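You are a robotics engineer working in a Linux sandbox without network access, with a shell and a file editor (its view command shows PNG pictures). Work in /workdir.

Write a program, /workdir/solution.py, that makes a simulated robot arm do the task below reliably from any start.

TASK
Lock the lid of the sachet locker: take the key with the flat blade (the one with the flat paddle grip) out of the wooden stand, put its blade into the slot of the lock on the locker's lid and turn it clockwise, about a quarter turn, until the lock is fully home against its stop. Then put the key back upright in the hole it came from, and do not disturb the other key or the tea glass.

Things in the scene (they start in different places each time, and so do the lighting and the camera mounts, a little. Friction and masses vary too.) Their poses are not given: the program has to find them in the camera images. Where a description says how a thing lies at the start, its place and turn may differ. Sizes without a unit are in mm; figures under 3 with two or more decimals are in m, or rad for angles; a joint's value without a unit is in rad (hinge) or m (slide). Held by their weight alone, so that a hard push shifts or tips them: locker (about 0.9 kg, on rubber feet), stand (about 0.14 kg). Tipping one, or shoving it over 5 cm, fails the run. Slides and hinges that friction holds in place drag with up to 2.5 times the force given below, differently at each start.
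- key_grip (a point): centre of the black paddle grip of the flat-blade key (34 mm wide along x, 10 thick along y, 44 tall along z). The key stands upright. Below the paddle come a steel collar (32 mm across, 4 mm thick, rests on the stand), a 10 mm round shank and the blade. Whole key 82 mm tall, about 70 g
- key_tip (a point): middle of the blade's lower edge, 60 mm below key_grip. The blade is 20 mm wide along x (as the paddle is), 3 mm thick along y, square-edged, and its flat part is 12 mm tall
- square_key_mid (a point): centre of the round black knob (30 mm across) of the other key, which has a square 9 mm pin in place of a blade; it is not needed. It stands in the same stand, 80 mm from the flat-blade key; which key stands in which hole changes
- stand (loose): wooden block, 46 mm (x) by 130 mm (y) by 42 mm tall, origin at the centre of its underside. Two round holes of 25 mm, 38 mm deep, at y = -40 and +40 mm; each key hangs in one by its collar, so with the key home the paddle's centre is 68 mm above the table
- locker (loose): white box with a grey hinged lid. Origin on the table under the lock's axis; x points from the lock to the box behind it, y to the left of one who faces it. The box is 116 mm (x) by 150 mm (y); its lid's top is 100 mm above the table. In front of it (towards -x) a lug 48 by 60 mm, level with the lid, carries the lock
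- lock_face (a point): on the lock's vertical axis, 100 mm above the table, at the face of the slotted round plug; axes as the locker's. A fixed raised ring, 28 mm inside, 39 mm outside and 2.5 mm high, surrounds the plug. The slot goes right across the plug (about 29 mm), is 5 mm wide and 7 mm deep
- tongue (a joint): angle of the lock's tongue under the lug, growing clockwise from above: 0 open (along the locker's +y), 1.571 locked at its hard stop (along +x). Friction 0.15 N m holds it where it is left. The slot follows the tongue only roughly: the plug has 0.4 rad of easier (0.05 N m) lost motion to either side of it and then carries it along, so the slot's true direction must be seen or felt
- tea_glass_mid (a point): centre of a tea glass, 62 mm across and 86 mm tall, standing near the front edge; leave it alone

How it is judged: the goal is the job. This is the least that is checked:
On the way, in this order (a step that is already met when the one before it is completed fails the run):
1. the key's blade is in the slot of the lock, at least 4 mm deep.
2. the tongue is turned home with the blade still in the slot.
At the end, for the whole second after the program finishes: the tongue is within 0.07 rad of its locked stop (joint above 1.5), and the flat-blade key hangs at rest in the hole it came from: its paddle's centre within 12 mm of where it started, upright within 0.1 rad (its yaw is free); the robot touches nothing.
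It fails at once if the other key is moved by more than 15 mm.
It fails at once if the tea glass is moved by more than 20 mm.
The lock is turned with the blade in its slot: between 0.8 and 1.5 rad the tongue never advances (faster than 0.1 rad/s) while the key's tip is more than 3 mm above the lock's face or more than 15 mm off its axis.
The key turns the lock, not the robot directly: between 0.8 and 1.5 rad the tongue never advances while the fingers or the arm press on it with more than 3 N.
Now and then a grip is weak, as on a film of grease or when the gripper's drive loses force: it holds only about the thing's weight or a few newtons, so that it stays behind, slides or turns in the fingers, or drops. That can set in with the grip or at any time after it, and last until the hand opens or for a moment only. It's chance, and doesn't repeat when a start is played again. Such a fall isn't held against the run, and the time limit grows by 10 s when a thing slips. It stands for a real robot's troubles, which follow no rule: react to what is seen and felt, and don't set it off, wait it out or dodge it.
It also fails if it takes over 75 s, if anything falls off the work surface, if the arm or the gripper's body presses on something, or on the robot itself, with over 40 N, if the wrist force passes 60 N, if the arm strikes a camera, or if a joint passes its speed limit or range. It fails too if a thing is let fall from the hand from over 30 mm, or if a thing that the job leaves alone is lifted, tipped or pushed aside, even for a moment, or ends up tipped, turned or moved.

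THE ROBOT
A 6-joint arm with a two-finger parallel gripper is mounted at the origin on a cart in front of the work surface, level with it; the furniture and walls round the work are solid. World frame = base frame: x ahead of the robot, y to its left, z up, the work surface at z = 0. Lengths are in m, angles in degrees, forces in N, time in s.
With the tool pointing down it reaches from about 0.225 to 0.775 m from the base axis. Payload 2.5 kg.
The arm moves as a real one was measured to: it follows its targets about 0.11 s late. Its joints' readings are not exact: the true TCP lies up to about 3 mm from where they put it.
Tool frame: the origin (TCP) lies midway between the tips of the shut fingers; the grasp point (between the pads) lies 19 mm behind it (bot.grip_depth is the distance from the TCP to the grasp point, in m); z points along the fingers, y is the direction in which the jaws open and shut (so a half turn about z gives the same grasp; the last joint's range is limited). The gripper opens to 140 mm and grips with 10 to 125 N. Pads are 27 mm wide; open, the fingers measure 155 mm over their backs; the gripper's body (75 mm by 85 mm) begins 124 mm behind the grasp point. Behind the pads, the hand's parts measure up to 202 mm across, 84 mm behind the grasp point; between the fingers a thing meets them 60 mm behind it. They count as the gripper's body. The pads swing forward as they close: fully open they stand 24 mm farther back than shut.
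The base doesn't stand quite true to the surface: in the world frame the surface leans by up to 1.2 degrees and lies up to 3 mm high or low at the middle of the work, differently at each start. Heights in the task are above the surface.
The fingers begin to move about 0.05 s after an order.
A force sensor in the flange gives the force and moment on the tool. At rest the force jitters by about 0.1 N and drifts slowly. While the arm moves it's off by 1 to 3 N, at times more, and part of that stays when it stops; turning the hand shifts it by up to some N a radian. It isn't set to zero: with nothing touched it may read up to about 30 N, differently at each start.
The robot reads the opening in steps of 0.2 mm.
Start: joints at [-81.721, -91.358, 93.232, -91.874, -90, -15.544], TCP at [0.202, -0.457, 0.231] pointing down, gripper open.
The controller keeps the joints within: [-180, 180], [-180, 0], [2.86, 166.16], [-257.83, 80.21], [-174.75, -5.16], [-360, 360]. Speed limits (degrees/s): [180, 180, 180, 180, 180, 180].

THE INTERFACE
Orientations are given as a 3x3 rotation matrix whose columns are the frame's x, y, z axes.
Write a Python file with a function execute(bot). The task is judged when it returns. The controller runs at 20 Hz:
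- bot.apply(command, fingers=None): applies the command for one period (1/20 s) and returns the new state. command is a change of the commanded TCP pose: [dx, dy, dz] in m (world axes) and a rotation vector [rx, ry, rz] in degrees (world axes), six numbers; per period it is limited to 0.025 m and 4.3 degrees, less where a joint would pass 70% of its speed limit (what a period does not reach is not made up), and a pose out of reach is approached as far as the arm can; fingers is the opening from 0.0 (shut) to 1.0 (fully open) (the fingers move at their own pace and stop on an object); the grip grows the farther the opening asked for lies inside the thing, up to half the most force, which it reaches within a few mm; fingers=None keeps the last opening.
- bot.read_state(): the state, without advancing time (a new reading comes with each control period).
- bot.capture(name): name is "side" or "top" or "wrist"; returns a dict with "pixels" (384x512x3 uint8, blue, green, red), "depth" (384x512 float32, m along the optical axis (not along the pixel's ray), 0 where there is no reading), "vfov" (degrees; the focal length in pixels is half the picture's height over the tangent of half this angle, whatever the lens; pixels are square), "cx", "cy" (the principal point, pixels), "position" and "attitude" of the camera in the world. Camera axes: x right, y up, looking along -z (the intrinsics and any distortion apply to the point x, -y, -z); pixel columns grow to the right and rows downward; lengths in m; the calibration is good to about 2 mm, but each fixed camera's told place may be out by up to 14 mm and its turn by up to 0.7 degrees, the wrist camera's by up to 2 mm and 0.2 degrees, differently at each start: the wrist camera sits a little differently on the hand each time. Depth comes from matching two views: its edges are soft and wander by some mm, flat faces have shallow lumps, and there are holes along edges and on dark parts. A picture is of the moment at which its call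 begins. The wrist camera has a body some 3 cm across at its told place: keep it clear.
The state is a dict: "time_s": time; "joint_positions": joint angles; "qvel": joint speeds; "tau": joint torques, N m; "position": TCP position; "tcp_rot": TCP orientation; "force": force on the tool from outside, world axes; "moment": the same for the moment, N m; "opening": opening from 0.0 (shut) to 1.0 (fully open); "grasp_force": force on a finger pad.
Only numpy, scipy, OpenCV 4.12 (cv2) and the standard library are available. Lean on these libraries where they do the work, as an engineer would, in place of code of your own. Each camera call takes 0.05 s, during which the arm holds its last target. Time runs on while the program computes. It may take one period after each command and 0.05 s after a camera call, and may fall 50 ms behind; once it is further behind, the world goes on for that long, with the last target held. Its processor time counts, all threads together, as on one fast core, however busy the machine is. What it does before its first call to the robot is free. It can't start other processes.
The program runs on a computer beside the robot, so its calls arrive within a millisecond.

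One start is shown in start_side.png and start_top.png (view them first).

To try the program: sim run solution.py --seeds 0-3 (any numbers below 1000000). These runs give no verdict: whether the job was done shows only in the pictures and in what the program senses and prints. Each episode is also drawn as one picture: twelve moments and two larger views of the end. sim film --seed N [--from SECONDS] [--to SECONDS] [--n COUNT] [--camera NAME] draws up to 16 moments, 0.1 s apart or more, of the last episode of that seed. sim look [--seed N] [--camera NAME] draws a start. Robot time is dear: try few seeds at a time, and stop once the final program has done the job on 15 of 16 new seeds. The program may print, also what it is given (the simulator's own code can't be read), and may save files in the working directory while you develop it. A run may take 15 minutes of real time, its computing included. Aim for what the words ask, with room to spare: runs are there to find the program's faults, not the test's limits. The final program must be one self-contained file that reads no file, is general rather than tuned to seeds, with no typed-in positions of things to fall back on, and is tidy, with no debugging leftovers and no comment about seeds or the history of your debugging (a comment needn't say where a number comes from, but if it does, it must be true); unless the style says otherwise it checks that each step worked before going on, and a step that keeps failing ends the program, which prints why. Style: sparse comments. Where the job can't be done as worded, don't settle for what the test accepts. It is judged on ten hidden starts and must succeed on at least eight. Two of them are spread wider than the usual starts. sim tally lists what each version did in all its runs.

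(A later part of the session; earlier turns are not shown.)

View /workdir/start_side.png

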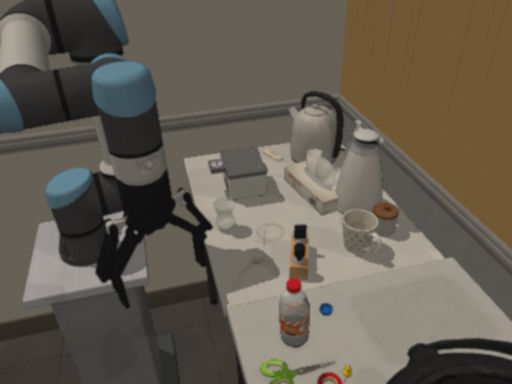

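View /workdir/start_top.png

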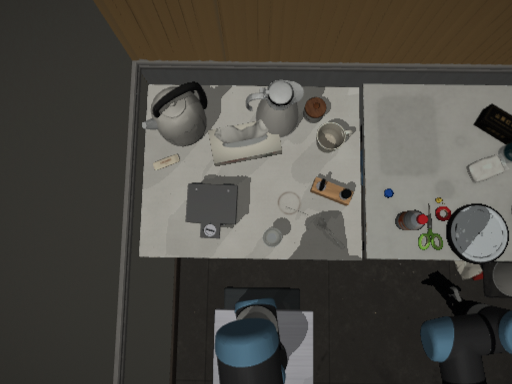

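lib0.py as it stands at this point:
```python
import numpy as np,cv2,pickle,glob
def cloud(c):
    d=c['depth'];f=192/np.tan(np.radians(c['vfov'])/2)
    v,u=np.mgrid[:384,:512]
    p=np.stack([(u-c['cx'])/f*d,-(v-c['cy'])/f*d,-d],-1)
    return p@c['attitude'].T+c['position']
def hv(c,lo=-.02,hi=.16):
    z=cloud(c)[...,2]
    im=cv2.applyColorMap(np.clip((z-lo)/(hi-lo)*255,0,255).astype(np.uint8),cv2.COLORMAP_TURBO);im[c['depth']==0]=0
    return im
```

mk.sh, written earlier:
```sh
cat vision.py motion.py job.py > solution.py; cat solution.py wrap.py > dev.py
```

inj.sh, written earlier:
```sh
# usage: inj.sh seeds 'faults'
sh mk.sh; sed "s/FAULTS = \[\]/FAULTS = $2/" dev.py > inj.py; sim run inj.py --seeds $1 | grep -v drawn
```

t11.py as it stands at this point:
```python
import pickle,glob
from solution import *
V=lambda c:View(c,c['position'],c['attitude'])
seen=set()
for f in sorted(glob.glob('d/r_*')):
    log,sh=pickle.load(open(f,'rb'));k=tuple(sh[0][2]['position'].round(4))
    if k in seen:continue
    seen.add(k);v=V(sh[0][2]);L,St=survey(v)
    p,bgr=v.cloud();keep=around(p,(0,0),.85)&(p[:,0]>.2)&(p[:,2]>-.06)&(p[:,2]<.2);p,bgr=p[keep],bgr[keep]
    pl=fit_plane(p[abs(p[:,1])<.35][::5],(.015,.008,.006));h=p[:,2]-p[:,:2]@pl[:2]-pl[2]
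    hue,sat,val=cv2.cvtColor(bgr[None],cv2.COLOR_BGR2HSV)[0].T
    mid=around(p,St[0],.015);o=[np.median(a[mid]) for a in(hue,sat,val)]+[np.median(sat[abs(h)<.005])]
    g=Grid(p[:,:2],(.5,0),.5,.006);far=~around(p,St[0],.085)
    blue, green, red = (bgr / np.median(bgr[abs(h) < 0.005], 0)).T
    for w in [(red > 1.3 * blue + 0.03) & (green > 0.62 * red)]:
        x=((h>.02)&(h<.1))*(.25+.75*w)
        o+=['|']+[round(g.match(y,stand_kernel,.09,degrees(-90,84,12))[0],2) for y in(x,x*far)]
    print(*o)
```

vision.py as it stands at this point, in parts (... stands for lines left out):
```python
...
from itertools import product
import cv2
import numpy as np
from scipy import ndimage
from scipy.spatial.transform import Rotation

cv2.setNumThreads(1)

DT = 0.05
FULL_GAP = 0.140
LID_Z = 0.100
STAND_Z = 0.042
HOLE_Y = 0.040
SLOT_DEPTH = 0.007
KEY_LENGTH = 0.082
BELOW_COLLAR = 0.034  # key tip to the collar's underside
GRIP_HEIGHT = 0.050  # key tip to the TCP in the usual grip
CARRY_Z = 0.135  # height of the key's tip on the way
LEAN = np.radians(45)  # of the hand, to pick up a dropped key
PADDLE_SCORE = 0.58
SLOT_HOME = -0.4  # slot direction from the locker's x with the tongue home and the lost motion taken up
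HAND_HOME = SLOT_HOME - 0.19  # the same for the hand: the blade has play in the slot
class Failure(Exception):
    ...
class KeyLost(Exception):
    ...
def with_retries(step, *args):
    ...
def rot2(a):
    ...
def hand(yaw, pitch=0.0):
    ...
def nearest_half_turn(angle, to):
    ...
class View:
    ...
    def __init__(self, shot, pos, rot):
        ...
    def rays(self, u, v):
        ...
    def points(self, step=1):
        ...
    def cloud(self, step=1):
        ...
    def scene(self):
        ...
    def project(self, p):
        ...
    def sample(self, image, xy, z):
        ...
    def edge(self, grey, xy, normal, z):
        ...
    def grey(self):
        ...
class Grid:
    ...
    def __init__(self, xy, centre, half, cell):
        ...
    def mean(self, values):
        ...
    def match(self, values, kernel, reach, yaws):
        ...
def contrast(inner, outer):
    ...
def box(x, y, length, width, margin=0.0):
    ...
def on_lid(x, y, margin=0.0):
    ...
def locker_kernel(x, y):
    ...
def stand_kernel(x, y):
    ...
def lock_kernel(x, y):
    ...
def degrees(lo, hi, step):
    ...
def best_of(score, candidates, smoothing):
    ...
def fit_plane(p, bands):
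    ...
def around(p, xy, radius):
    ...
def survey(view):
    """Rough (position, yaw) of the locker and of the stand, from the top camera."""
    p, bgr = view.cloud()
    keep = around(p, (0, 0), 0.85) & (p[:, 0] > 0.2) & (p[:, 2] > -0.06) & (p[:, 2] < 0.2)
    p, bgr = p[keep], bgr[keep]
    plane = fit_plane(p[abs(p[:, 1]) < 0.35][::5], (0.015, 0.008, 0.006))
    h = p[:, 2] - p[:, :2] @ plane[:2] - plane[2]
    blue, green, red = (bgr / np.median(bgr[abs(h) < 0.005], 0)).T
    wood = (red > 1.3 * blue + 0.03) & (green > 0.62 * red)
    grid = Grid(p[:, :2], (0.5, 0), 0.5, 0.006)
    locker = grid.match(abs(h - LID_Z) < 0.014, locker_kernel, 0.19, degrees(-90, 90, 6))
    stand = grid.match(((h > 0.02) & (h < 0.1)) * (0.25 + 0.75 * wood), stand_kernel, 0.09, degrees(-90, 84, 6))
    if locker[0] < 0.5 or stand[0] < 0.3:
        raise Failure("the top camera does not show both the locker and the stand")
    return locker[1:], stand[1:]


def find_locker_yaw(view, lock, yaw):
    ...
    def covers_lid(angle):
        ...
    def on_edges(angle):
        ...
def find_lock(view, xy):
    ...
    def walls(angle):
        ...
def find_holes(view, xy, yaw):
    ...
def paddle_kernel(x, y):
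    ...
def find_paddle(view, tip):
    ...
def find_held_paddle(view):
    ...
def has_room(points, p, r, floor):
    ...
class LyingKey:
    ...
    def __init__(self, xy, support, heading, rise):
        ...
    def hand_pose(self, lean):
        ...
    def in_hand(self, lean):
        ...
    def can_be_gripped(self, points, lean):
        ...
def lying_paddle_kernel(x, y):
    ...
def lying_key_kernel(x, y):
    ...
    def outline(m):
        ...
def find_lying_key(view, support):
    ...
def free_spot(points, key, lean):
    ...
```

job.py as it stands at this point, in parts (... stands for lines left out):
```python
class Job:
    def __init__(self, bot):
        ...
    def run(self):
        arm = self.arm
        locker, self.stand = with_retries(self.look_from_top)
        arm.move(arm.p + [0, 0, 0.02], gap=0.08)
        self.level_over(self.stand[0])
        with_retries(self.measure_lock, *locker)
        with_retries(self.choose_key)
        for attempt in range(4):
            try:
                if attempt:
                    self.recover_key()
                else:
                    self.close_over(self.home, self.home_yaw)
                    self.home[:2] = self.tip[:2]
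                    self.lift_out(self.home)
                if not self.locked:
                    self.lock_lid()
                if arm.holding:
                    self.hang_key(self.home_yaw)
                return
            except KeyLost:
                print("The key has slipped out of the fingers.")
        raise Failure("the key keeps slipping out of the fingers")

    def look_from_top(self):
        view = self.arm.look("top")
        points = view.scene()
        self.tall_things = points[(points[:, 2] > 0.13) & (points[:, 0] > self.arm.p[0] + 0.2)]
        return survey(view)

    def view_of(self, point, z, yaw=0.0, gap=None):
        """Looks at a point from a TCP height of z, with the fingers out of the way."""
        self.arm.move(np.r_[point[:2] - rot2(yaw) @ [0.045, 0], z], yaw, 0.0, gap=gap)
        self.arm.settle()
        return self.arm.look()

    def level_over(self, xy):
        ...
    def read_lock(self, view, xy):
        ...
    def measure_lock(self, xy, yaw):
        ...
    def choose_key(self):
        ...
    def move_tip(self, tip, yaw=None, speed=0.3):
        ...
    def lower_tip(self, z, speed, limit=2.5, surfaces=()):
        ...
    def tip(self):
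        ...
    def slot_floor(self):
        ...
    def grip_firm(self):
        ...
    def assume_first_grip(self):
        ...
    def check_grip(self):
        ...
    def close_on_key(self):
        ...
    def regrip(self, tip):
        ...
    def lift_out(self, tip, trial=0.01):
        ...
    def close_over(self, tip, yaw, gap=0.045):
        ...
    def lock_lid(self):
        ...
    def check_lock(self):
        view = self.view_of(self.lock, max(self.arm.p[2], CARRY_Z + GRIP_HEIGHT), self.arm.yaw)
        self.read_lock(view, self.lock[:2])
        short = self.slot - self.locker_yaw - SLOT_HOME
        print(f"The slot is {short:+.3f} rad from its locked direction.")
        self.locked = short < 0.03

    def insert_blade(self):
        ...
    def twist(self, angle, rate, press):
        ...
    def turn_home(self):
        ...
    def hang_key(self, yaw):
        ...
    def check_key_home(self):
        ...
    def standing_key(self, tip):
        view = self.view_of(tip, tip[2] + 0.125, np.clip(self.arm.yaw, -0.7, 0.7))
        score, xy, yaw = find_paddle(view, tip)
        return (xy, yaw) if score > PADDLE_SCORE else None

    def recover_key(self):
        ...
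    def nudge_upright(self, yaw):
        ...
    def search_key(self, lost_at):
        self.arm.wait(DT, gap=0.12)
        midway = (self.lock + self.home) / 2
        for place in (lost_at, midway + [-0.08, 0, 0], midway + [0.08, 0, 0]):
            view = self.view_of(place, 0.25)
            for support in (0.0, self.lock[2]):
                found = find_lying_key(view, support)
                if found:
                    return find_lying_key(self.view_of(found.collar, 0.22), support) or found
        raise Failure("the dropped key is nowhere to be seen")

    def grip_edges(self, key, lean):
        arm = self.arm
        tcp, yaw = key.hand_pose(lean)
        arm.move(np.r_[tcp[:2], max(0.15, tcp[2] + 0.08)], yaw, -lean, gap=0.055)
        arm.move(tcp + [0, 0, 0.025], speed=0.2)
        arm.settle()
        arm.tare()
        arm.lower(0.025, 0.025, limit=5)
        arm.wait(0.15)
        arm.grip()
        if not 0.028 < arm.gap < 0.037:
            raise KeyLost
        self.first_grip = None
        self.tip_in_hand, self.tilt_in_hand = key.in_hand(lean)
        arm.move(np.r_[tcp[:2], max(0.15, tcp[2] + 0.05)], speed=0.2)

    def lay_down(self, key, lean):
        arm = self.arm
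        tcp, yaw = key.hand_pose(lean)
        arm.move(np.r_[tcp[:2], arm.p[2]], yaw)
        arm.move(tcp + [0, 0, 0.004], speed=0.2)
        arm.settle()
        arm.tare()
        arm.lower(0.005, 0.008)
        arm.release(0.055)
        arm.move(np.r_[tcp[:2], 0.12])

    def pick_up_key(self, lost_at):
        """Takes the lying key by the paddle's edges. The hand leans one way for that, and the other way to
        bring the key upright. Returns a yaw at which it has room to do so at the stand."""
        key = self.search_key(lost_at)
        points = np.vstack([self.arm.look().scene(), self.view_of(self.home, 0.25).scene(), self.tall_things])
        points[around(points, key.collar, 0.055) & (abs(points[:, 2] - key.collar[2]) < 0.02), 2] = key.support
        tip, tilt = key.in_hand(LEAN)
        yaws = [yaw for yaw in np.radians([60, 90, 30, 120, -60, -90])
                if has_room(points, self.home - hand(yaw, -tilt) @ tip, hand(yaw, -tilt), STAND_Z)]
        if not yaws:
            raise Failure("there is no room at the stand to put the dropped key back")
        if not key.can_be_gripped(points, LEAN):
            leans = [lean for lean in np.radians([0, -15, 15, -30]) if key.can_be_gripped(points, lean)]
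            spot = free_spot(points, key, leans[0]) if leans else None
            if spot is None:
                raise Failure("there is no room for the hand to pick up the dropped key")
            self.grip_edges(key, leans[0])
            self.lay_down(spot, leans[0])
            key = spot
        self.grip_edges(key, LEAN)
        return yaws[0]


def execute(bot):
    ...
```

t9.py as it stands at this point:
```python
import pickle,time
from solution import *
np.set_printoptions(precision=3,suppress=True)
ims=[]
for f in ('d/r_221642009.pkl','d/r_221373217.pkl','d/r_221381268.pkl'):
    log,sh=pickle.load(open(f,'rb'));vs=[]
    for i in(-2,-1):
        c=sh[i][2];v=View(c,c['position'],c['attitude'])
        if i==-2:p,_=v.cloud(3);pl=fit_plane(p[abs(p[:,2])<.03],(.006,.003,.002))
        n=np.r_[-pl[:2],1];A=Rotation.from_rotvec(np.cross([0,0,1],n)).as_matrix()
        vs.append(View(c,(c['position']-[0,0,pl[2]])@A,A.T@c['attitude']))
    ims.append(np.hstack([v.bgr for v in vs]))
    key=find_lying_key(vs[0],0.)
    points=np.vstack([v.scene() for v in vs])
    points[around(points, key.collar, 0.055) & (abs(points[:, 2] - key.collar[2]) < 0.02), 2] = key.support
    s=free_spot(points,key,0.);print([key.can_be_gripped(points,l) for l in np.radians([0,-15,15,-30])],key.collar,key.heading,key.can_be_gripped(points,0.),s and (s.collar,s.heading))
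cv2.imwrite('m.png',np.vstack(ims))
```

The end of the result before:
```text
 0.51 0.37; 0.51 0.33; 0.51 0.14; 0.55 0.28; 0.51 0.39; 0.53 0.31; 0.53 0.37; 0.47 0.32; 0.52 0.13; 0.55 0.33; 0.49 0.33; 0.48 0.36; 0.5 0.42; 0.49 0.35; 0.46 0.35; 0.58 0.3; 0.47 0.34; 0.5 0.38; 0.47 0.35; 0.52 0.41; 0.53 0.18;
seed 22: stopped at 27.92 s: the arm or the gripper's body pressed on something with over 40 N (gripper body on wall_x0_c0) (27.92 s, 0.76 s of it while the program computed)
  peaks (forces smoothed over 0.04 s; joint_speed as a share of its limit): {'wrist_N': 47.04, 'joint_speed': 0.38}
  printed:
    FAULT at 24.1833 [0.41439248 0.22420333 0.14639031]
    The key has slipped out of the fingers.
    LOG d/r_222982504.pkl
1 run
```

```bash
cd /workdir; sim film --seed 22 --from 24 --to 27.9 --n 12 --camera side; python3 -c "
import pickle,numpy as np
np.set_printoptions(precision=3,suppress=True)
log,sh=pickle.load(open('d/r_222982504.pkl','rb'))
for c,g,s in log[-75::5]:print('%.1f'%s['time_s'],s['position'],'%.1f'%(s['opening']*140),s['force'].round(1),s['joint_positions'].round())
"; cat > t12.py <<'E'
exec(open('t11.py').read().replace("    print(*o)","    print(g.match(x*far,stand_kernel,.09,degrees(-90,84,12))[:2],St[0])").replace("o+=['|']","o+=[] and ['|']").replace("[round(g.match(y,stand_kernel,.09,degrees(-90,84,12))[0],2) for y in(x,x*far)]","[]"))
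E
python3 t12.py | head -14
```

```text
picture: /workdir/pics/part_2_22.png
23.9 [0.414 0.224 0.145] 7.8 [ -2.7 -10.3 -18.7] [  12.  -93.  108. -104.  -90.   38.]
24.2 [0.414 0.224 0.146] 7.8 [ -2.9 -11.1 -19.3] [  12.  -93.  107. -104.  -90.   38.]
24.4 [0.415 0.224 0.167] 12.0 [ -3.  -11.3 -17.4] [  12.  -94.  105. -101.  -90.   38.]
24.7 [0.413 0.225 0.182] 10.3 [ -3.  -11.2 -17.4] [ 12. -94. 103. -98. -90.  38.]
24.9 [0.413 0.226 0.183] 59.9 [ -3.  -10.9 -18.1] [ 12. -94. 103. -98. -90.  38.]
25.2 [0.413 0.226 0.2  ] 59.9 [ -2.4 -11.5 -17.9] [ 12. -95. 101. -96. -90.  38.]
25.4 [0.41  0.227 0.217] 59.9 [ -1.8 -11.  -16.9] [ 13. -95.  99. -93. -90.  38.]
25.7 [0.382 0.24  0.217] 59.9 [ -4.  -10.9 -17.8] [ 15. -98. 101. -93. -90.  41.]
25.9 [0.375 0.244 0.217] 59.9 [ -2.2 -11.3 -17. ] [ 16. -98. 101. -93. -90.  42.]
26.3 [0.374 0.243 0.218] 94.8 [ -2.  -11.3 -17.6] [ 16. -98. 101. -92. -90.  41.]
26.6 [0.373 0.236 0.23 ] 120.0 [ -2.4 -10.9 -18.4] [ 15. -99. 100. -91. -90.  29.]
26.8 [0.371 0.227 0.245] 120.0 [ -1.7 -10.7 -17.1] [  14. -100.   99.  -88.  -90.   16.]
27.1 [0.37  0.225 0.248] 120.0 [ -1.9 -11.6 -18.5] [  14. -100.   99.  -88.  -90.   14.]
27.5 [0.366 0.232 0.246] 120.0 [ -0.7 -12.2 -18. ] [  15. -100.   99.  -88.  -90.   15.]
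27.7 [0.339 0.281 0.236] 120.0 [ -1.5 -11.  -16.9] [ 22. -99. 100. -90. -90.  22.]
(0.3671095371246338, array([ 0.824, -0.144])) [ 0.542 -0.084]
(0.3345354497432709, array([ 0.824, -0.168])) [ 0.428 -0.054]
(0.1357540488243103, array([ 0.746, -0.264])) [ 0.41  -0.174]
(0.27536582946777344, array([ 0.812, -0.156])) [ 0.476 -0.078]
(0.3870351314544678, array([ 0.824, -0.156])) [ 0.59  -0.096]
(0.3062227964401245, array([ 0.824, -0.156])) [ 0.464 -0.192]
(0.3705624043941498, array([ 0.824, -0.168])) [ 0.482 -0.18 ]
(0.3199983835220337, array([ 0.824, -0.162])) [0.578 0.006]
(0.1300114393234253, array([ 0.74 , -0.252])) [ 0.494 -0.18 ]
(0.32803019881248474, array([ 0.794, -0.15 ])) [0.476 0.03 ]
(0.3318100869655609, array([ 0.824, -0.144])) [ 0.59  -0.036]
(0.36488640308380127, array([ 0.824, -0.126])) [ 0.518 -0.036]
(0.41999825835227966, array([ 0.824, -0.174])) [ 0.518 -0.006]
(0.3507133722305298, array([ 0.83 , -0.144])) [ 0.494 -0.216]
```

View /workdir/pics/part_2_22.png

```bash
cd /workdir; python3 -c "
from lib0 import *
log,sh=pickle.load(open('d/r_222982504.pkl','rb'))
cv2.imwrite('m.png',np.vstack([np.hstack([s[2]['pixels'],hv(s[2],-.01,.2)]) for s in sh[-2:]]))
P=cloud(sh[0][2]);m=(P[...,1]>.35)&(P[...,1]<.6)&(P[...,0]>.2)&(P[...,0]<.6)&(sh[0][2]['depth']>0)
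for z in(.1,.2,.3,.4):print(z,np.percentile(P[m&(abs(P[...,2]-z)<.03),1],[2,50]))
print([s['position'] for c,g,s in log[-3:]])"
```

View /workdir/m.png

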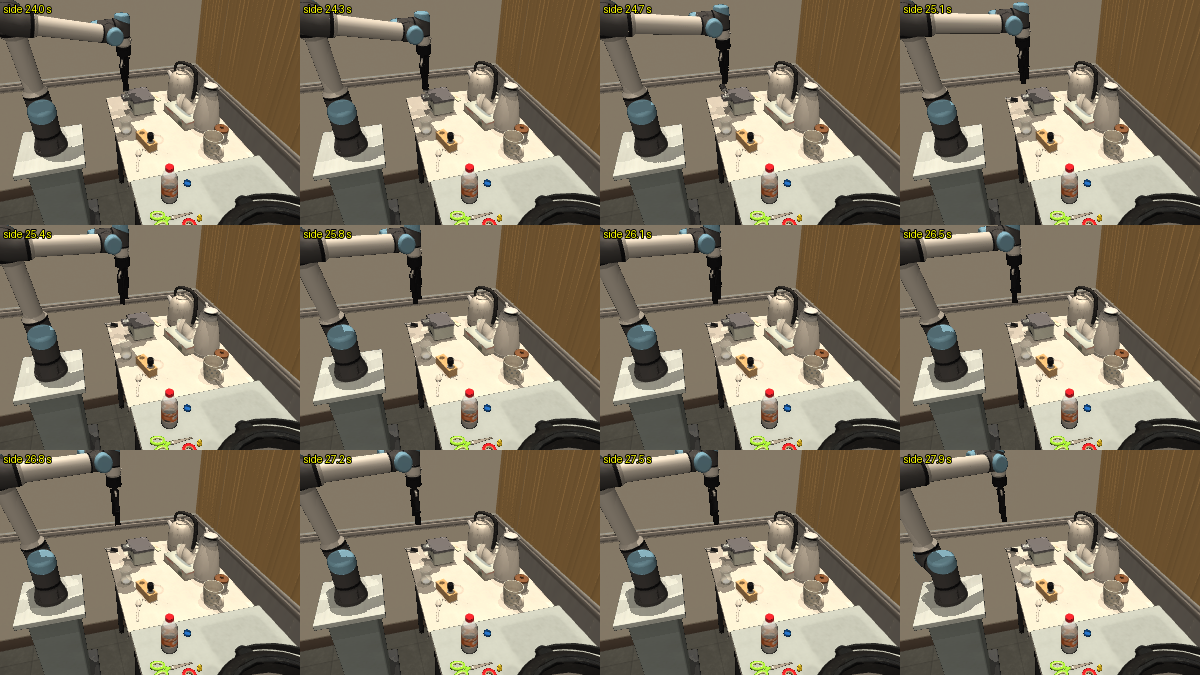

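```text
0.1 [0.40157708 0.40749758]
0.2 [0.39884357 0.41350674]
0.3 [0.4107919  0.41570671]
0.4 [0.41216991 0.41573225]
[array([0.32433985, 0.30637583, 0.23020799]), array([0.31713058, 0.31895688, 0.22747113]), array([0.31026407, 0.33080038, 0.22486918])]
```

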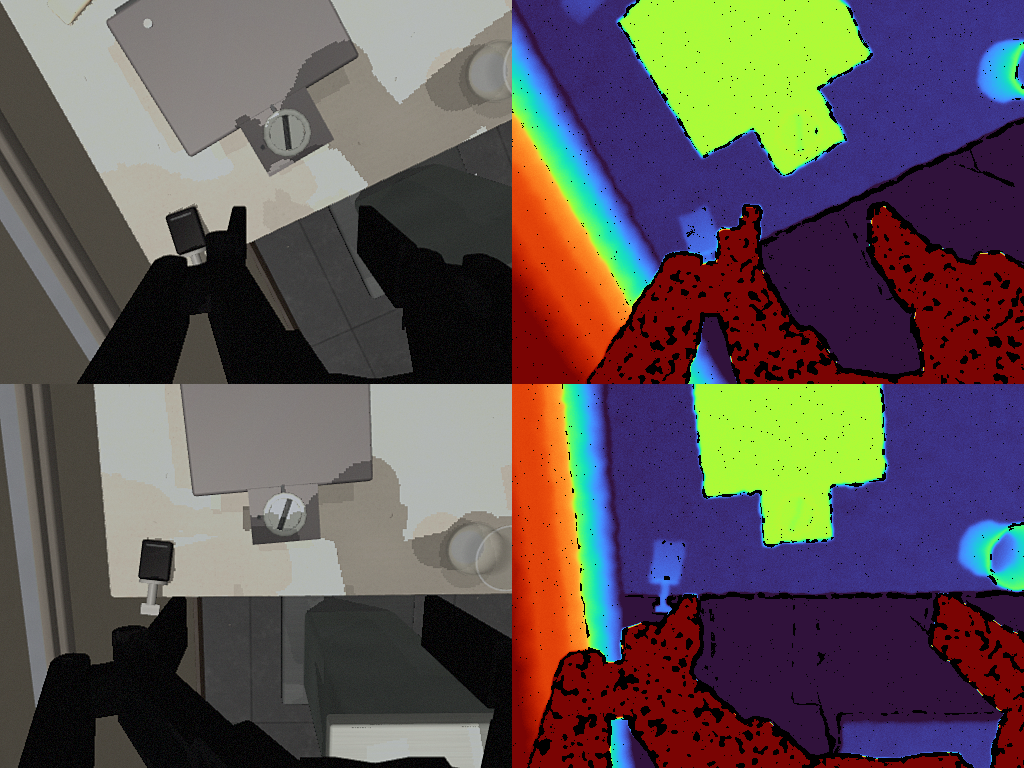

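```bash
cd /workdir; python3 - <<'E'
s=open('vision.py').read()
s=s.replace("around(p, (0, 0), 0.85)","around(p, (0, 0), REACH)").replace("FULL_GAP = 0.140\n","REACH = 0.78\nFULL_GAP = 0.140\n")
s=s.replace("stand[0] < 0.3:","stand[0] < 0.28:")
open('vision.py','w').write(s)
s=open('job.py').read()
s=s.replace("arm.move(arm.p + [0, 0, 0.02], gap=0.08)","arm.move(arm.p + [0, 0, 0.02], gap=0.06)")
s=s.replace('''        self.tall_things = points[(points[:, 2] > 0.13) & (points[:, 0] > self.arm.p[0] + 0.2)]
''','''        robot = np.any([around(points, share * self.arm.p, 0.25) for share in (0, 0.5, 1)], 0)
        self.tall_things = points[(points[:, 2] > 0.13) & ~robot]
''')
s=s.replace("def view_of(self, point, z, yaw=0.0, gap=None):","def view_of(self, point, z):").replace("self.arm.move(np.r_[point[:2] - rot2(yaw) @ [0.045, 0], z], yaw, 0.0, gap=gap)","self.arm.move([point[0] - 0.045, point[1], z], 0.0, 0.0)")
s=s.replace("CARRY_Z + GRIP_HEIGHT), self.arm.yaw)","CARRY_Z + GRIP_HEIGHT))")
s=s.replace('''        view = self.view_of(tip, tip[2] + 0.125, np.clip(self.arm.yaw, -0.7, 0.7))
        score, xy, yaw = find_paddle(view, tip)
''','''        score, xy, yaw = find_paddle(self.view_of(tip, tip[2] + 0.125), tip)
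''')
s=s.replace("        self.arm.wait(DT, gap=0.12)\n","")
s=s.replace('''                if found:
                    return find_lying''','''                if found:
                    if np.sum(around(self.tall_things, found.collar, 0.12) & (self.tall_things[:, 2] > 0.2)) > 3:
                        raise Failure("the dropped key lies too close to a wall or a tall thing")
                    return find_lying''')
s=s.replace('''        arm.move(np.r_[tcp[:2], max(0.15, tcp[2] + 0.08)], yaw, -lean, gap=0.055)
''','''        above = np.r_[tcp[:2], max(0.15, tcp[2] + 0.06)]
        arm.move(above, yaw, gap=0.055)
        arm.move(above, pitch=-lean)
''').replace("        arm.move(np.r_[tcp[:2], max(0.15, tcp[2] + 0.05)], speed=0.2)\n","        arm.move(above)\n")
s=s.replace('''        self.grip_edges(key, LEAN)
''','''        self.grip_edges(key, LEAN)
        self.arm.move(self.arm.p, pitch=0.0)
        self.arm.move(np.r_[self.home[:2], self.arm.p[2]], yaws[0])
''')
s=s.replace('''        arm.move(np.r_[tcp[:2], 0.12])
''','''        arm.move(np.r_[tcp[:2], 0.12])
''')
open('job.py','w').write(s)
E
sh mk.sh; sed -i 's/around(p,(0,0),.85)/around(p,(0,0),.78)/' t11.py; python3 t11.py | cut -d'|' -f2 | tr '\n' ';'; echo;  sh inj.sh 22 '[(12.72,12,6)]'; sh inj.sh 17 '[(2.2,13,4)]'
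```

```text
 0.51 0.14; 0.51 0.14; 0.51 0.12; 0.55 0.13; 0.51 0.13; 0.53 0.12; 0.53 0.14; 0.47 0.15; 0.53 0.14; 0.55 0.15; 0.49 0.16; 0.48 0.21; 0.49 0.12; 0.49 0.14; 0.46 0.14; 0.58 0.15; 0.47 0.13; 0.5 0.16; 0.47 0.15; 0.52 0.13; 0.53 0.13;
seed 22: ran (30.67 s, 0.72 s of it while the program computed)
  peaks (forces smoothed over 0.04 s; joint_speed as a share of its limit): {'wrist_N': 9.03, 'joint_speed': 0.38}
  printed:
    FAULT at 24.0833 [0.41445945 0.22409469 0.14642394]
    The key has slipped out of the fingers.
    Stopped: the dropped key is nowhere to be seen
    LOG d/r_223207607.pkl
1 run
seed 17: ran (19.49 s, 0.89 s of it while the program computed)
  peaks (forces smoothed over 0.04 s; joint_speed as a share of its limit): {'wrist_N': 3.95, 'joint_speed': 0.38}
  printed:
    FAULT at 13.675 [ 0.53092406 -0.04139438  0.18813606]
    The key has slipped out of the fingers.
    Stopped: there is no room for the hand to pick up the dropped key
    LOG d/r_223279294.pkl
1 run
```

```bash
cd /workdir; sed -i "s#for f in (.*):#for f in ('d/r_223279294.pkl',):#; s/for i in(-2,-1)/for i in(-2,-1)/" t9.py; python3 t9.py; python3 -c "
from lib0 import *
log,sh=pickle.load(open('d/r_223207607.pkl','rb'))
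a=cv2.imread('m.png')
cv2.imwrite('m.png',np.vstack([a,np.hstack([s[2]['pixels'] for s in sh[-4:-2]]),np.hstack([s[2]['pixels'] for s in sh[-2:]])]))"
```

View /workdir/m.png

```text
[False, False, False, False] [0.446 0.042 0.016] 5.445427266222308 False (array([0.466, 0.022, 0.016]), np.float64(2.6179938779914944))
```

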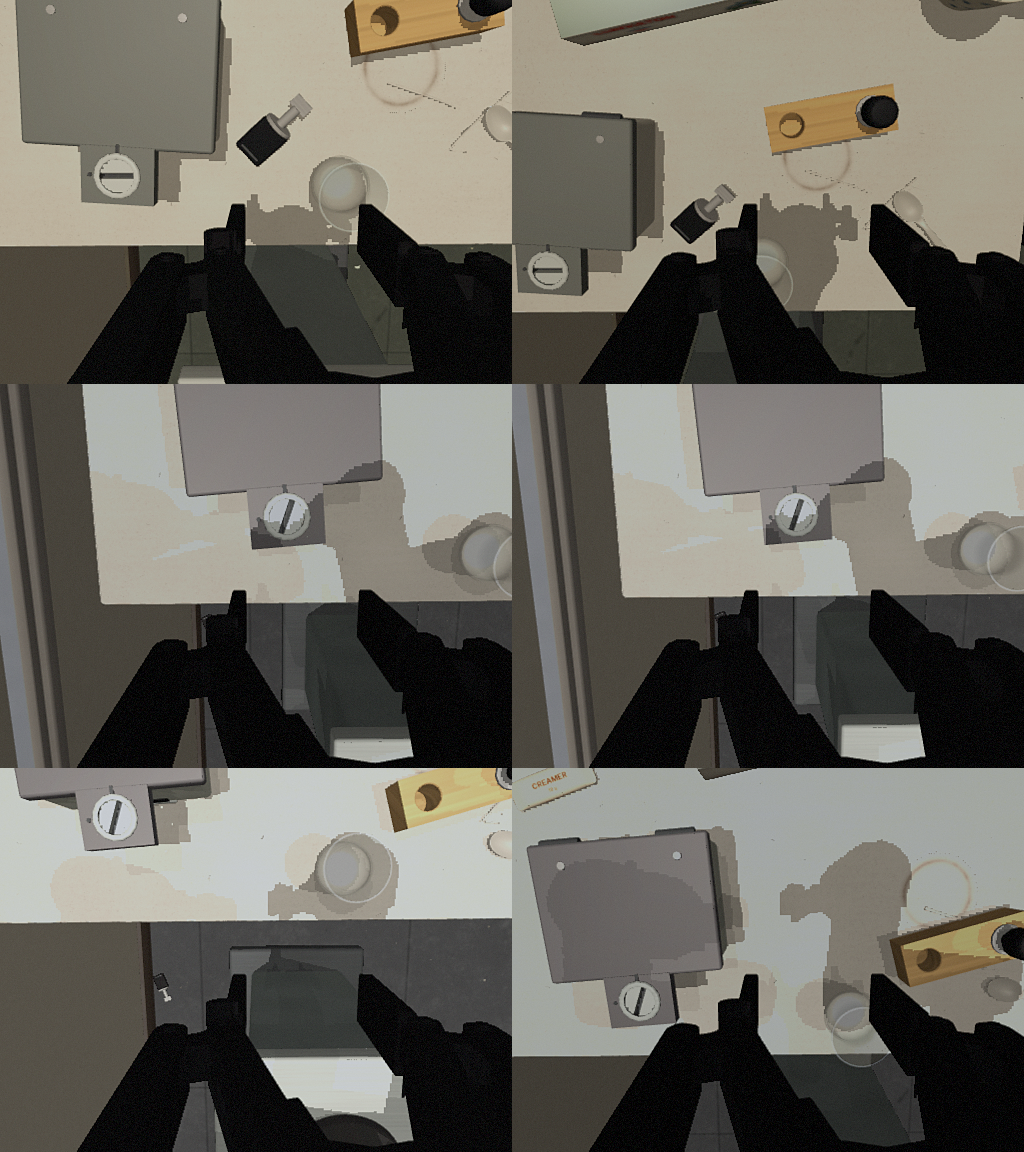

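```bash
cd /workdir; sh inj.sh 18 '[(2.2,13,4)]'; python3 -m pyflakes solution.py 2>/dev/null; awk 'length>120' solution.py; md5sum solution.py; sim run solution.py --seeds 100-107
```

```text
seed 18: ran (72.38 s, 1.07 s of it while the program computed)
  peaks (forces smoothed over 0.04 s; joint_speed as a share of its limit): {'wrist_N': 8.37, 'joint_speed': 0.61}
  printed:
    FAULT at 14.5667 [ 0.52920112 -0.0189642   0.19239805]
    The key has slipped out of the fingers.
    The slot is -0.001 rad from its locked direction.
    The lid is locked and the key is back in its hole.
    LOG d/r_223464327.pkl
1 run
b2ddf671d89db444939718329a122317  solution.py
seed 100: ran (36.38 s, 1.23 s of it while the program computed)
  peaks (forces smoothed over 0.04 s; joint_speed as a share of its limit): {'wrist_N': 8.34, 'joint_speed': 0.38}
  printed:
    The slot is -0.010 rad from its locked direction.
    The lid is locked and the key is back in its hole.
seed 101: ran (33.74 s, 1.29 s of it while the program computed)
  peaks (forces smoothed over 0.04 s; joint_speed as a share of its limit): {'wrist_N': 8.56, 'joint_speed': 0.38}
  printed:
    The slot is -0.001 rad from its locked direction.
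    The lid is locked and the key is back in its hole.
seed 102: ran (35.46 s, 1.26 s of it while the program computed)
  peaks (forces smoothed over 0.04 s; joint_speed as a share of its limit): {'wrist_N': 8.42, 'joint_speed': 0.38}
  printed:
    The slot is -0.001 rad from its locked direction.
    The lid is locked and the key is back in its hole.
seed 103: ran (33.68 s, 1.28 s of it while the program computed)
  peaks (forces smoothed over 0.04 s; joint_speed as a share of its limit): {'wrist_N': 8.97, 'joint_speed': 0.41}
  printed:
    The slot is -0.001 rad from its locked direction.
    The lid is locked and the key is back in its hole.
seed 104: ran (34.71 s, 1.16 s of it while the program computed)
  peaks (forces smoothed over 0.04 s; joint_speed as a share of its limit): {'wrist_N': 8.43, 'joint_speed': 0.38}
  printed:
    The slot is -0.001 rad from its locked direction.
    The lid is locked and the key is back in its hole.
seed 105: ran (34.33 s, 1.18 s of it while the program computed)
  peaks (forces smoothed over 0.04 s; joint_speed as a share of its limit): {'wrist_N': 9.42, 'joint_speed': 0.38}
  printed:
    The slot is -0.006 rad from its locked direction.
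    The lid is locked and the key is back in its hole.
seed 106: ran (35.16 s, 1.36 s of it while the program computed)
  peaks (forces smoothed over 0.04 s; joint_speed as a share of its limit): {'wrist_N': 8.06, 'joint_speed': 0.38}
  printed:
    The slot is -0.010 rad from its locked direction.
    The lid is locked and the key is back in its hole.
seed 107: ran (34.85 s, 1.3 s of it while the program computed)
  peaks (forces smoothed over 0.04 s; joint_speed as a share of its limit): {'wrist_N': 9.82, 'joint_speed': 0.38}
  printed:
    The slot is -0.006 rad from its locked direction.
    The lid is locked and the key is back in its hole.
seed 100 drawn, picture: /workdir/pics/film_57_100.png
seed 101 drawn, picture: /workdir/pics/film_57_101.png
seed 102 drawn, picture: /workdir/pics/film_57_102.png
seed 103 drawn, picture: /workdir/pics/film_57_103.png
seed 104 drawn, picture: /workdir/pics/film_57_104.png
seed 105 drawn, picture: /workdir/pics/film_57_105.png
seed 106 drawn, picture: /workdir/pics/film_57_106.png
seed 107 drawn, picture: /workdir/pics/film_57_107.png
8 run
```

```bash
cd /workdir; sim run solution.py --seeds 108-115 | grep -v drawn; python3 -c "
import cv2,glob,numpy as np
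fs=[sorted(glob.glob(f'pics/film_*_{s}.png'))[-1] for s in range(100,116)]
t=[]
for s,f in zip(range(100,116),fs):
    im=cv2.imread(f);w=cv2.resize(im[675+40:675+260,120:520],(200,110));top=cv2.resize(im[675+160:675+330,750:1060],(440,241),interpolation=cv2.INTER_CUBIC)
    a=np.zeros((241,640,3),np.uint8);a[:,:440]=top;a[:110,440:]=w
    a[120:240,440:]=cv2.resize(im[70:160,90:240],(200,120));cv2.putText(a,str(s),(3,15),0,.55,(0,0,255),2);t.append(a)
t+=[t[0]*0]*2
cv2.imwrite('m.png',np.vstack([np.hstack(t[i:i+3]) for i in range(0,18,3)]))"; sim tally | tail -15
```

View /workdir/m.png

```text
seed 108: ran (33.54 s, 1.49 s of it while the program computed)
  peaks (forces smoothed over 0.04 s; joint_speed as a share of its limit): {'wrist_N': 8.7, 'joint_speed': 0.54}
  printed:
    The slot is -0.006 rad from its locked direction.
    The lid is locked and the key is back in its hole.
seed 109: ran (35.85 s, 1.4 s of it while the program computed)
  peaks (forces smoothed over 0.04 s; joint_speed as a share of its limit): {'wrist_N': 9.12, 'joint_speed': 0.38}
  printed:
    The slot is -0.015 rad from its locked direction.
    The lid is locked and the key is back in its hole.
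seed 110: ran (34.19 s, 1.29 s of it while the program computed)
  peaks (forces smoothed over 0.04 s; joint_speed as a share of its limit): {'wrist_N': 7.94, 'joint_speed': 0.38}
  printed:
    The slot is -0.006 rad from its locked direction.
    The lid is locked and the key is back in its hole.
seed 111: ran (33.02 s, 1.07 s of it while the program computed)
  peaks (forces smoothed over 0.04 s; joint_speed as a share of its limit): {'wrist_N': 8.52, 'joint_speed': 0.38}
  printed:
    The slot is -0.010 rad from its locked direction.
    The lid is locked and the key is back in its hole.
seed 112: ran (34.75 s, 1.25 s of it while the program computed)
  peaks (forces smoothed over 0.04 s; joint_speed as a share of its limit): {'wrist_N': 7.82, 'joint_speed': 0.41}
  printed:
    The slot is +0.003 rad from its locked direction.
    The lid is locked and the key is back in its hole.
seed 113: ran (33.86 s, 1.21 s of it while the program computed)
  peaks (forces smoothed over 0.04 s; joint_speed as a share of its limit): {'wrist_N': 8.26, 'joint_speed': 0.38}
  printed:
    The slot is -0.010 rad from its locked direction.
    The lid is locked and the key is back in its hole.
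seed 114: ran (34.22 s, 1.02 s of it while the program computed)
  peaks (forces smoothed over 0.04 s; joint_speed as a share of its limit): {'wrist_N': 8.16, 'joint_speed': 0.48}
  printed:
    The slot is -0.010 rad from its locked direction.
    The lid is locked and the key is back in its hole.
seed 115: ran (34.92 s, 0.97 s of it while the program computed)
  peaks (forces smoothed over 0.04 s; joint_speed as a share of its limit): {'wrist_N': 8.31, 'joint_speed': 0.41}
  printed:
    The slot is -0.001 rad from its locked direction.
    The lid is locked and the key is back in its hole.
8 run
versions 1-13: 36 runs
version 14, inj.py: 1 runs, on seeds 19; peak wrist force 10 N, highest fall 0 mm, largest shift of a thing to be left alone 0 mm
version 15, inj.py: 1 runs, on seeds 20; peak wrist force 9 N, highest fall 0 mm, largest shift of a thing to be left alone 0 mm
version 16, inj.py: 1 runs, on seeds 21; peak wrist force 9 N, highest fall 0 mm, largest shift of a thing to be left alone 1 mm
version 17, inj.py: 2 runs, on seeds 17-18; peak wrist force 9 N, highest fall 101 mm, largest shift of a thing to be left alone 1 mm
version 18, inj.py: 1 runs, on seeds 22; peak wrist force 11 N, highest fall 0 mm, largest shift of a thing to be left alone 0 mm
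version 19, inj.py: 1 runs, on seeds 22; peak wrist force 9 N, highest fall 0 mm, largest shift of a thing to be left alone 0 mm
version 20, inj.py: 1 runs, on seeds 7; peak wrist force 6 N, highest fall 0 mm, largest shift of a thing to be left alone 0 mm
version 21, inj.py: 1 runs, on seeds 22; peak wrist force 9 N, highest fall 1 mm, largest shift of a thing to be left alone 0 mm
version 22, inj.py: 1 runs, on seeds 22; peak wrist force 47 N, highest fall 98 mm, largest shift of a thing to be left alone 447 mm
version 23, inj.py: 1 runs, on seeds 22; peak wrist force 9 N, highest fall 714 mm, largest shift of a thing to be left alone 1001 mm
version 24, inj.py: 2 runs, on seeds 17-18; peak wrist force 8 N, highest fall 113 mm, largest shift of a thing to be left alone 196 mm
version 25, solution.py as it stands: 16 runs, on seeds 100-115; peak wrist force 10 N, highest fall 0 mm, largest shift of a thing to be left alone 1 mm
```

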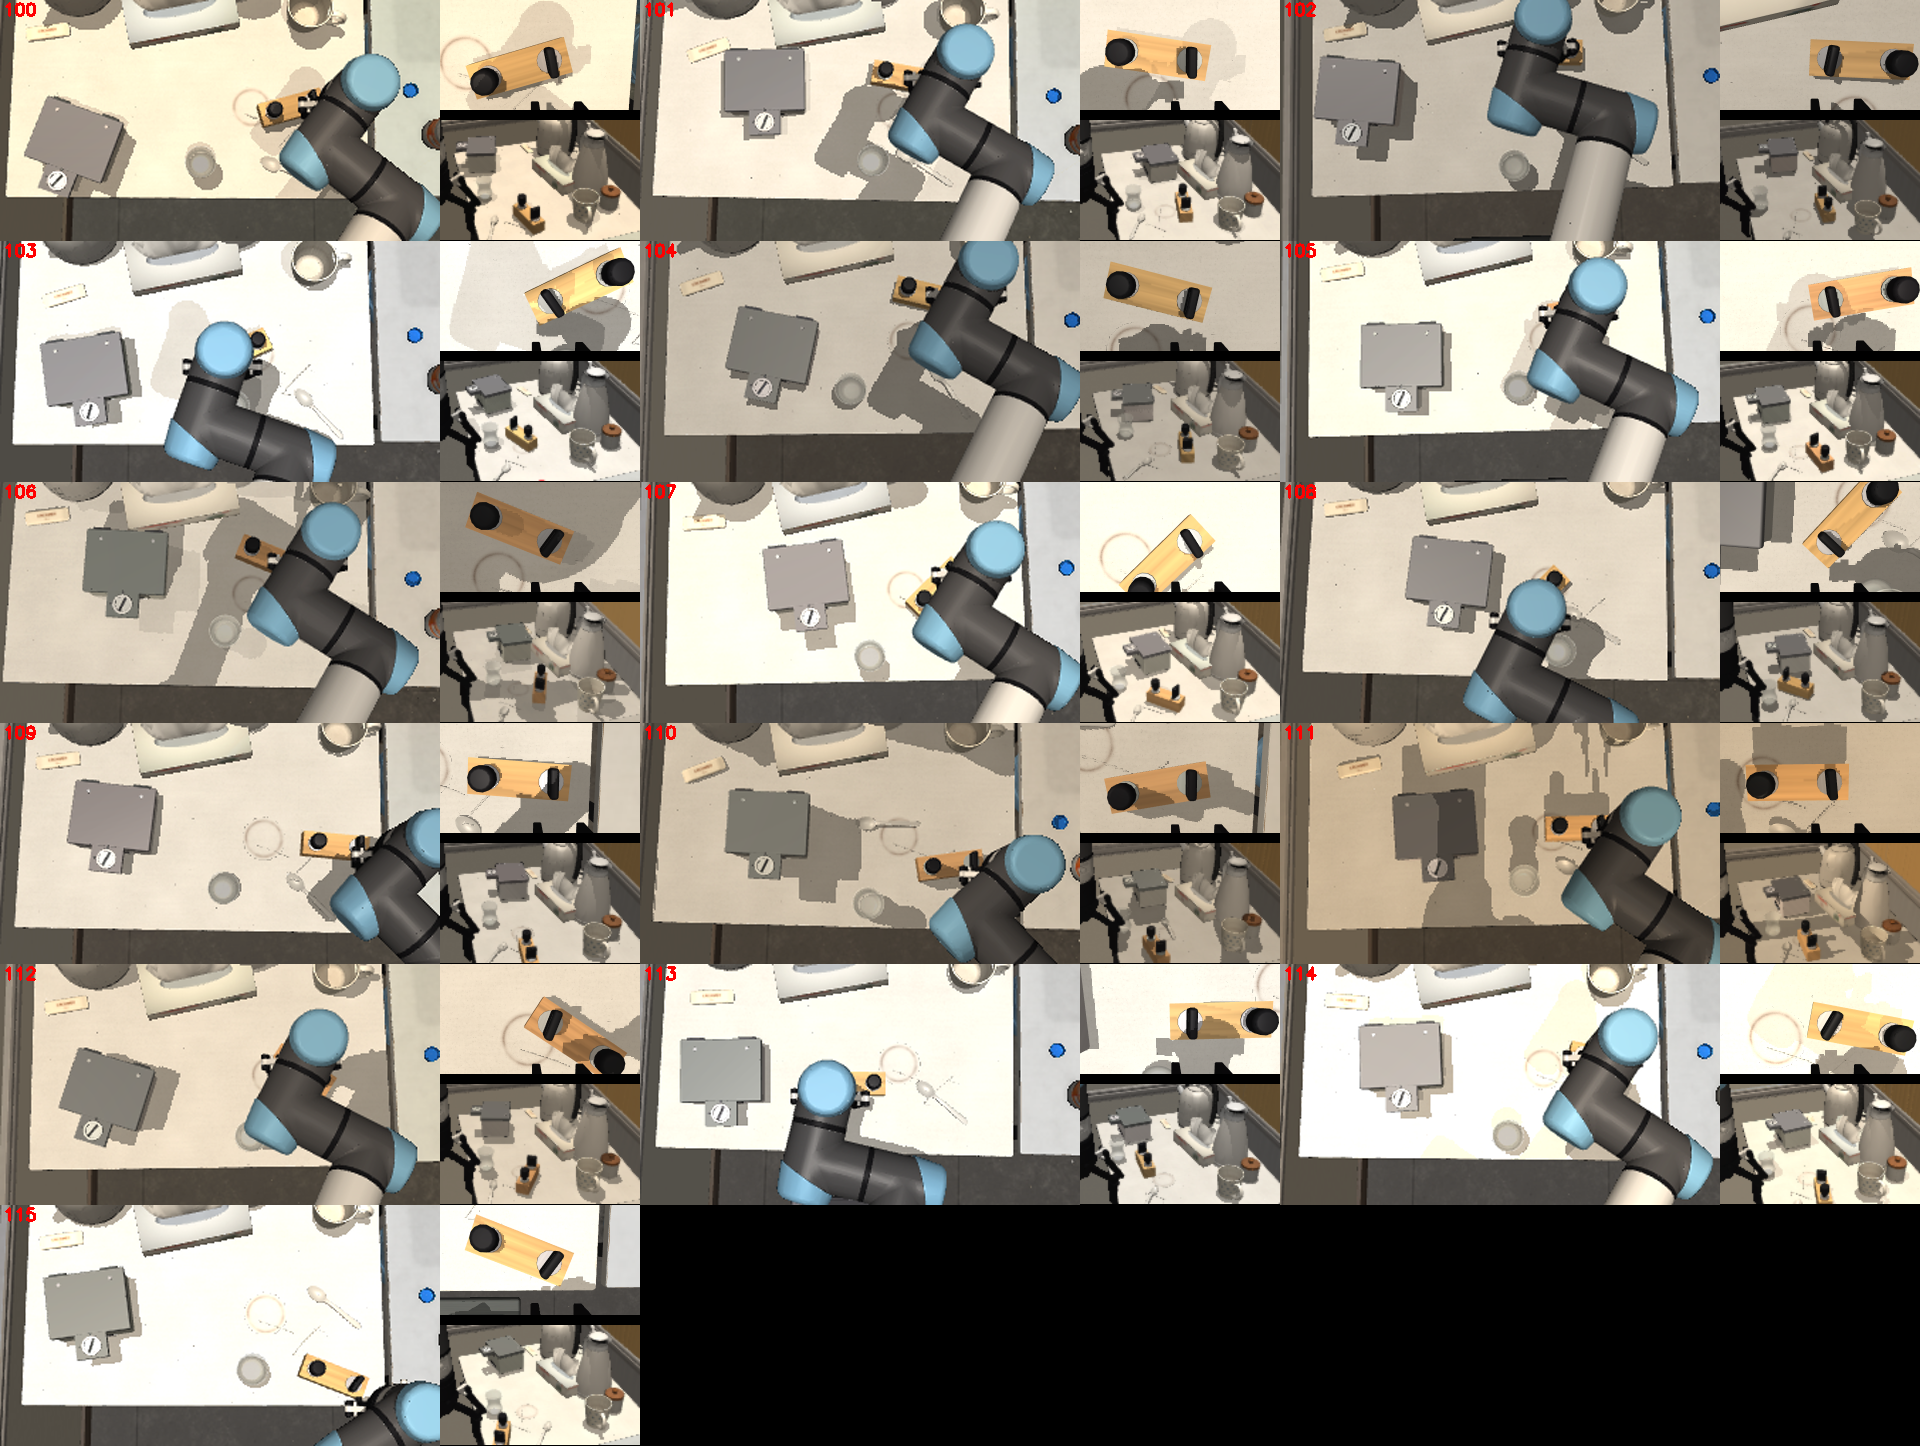

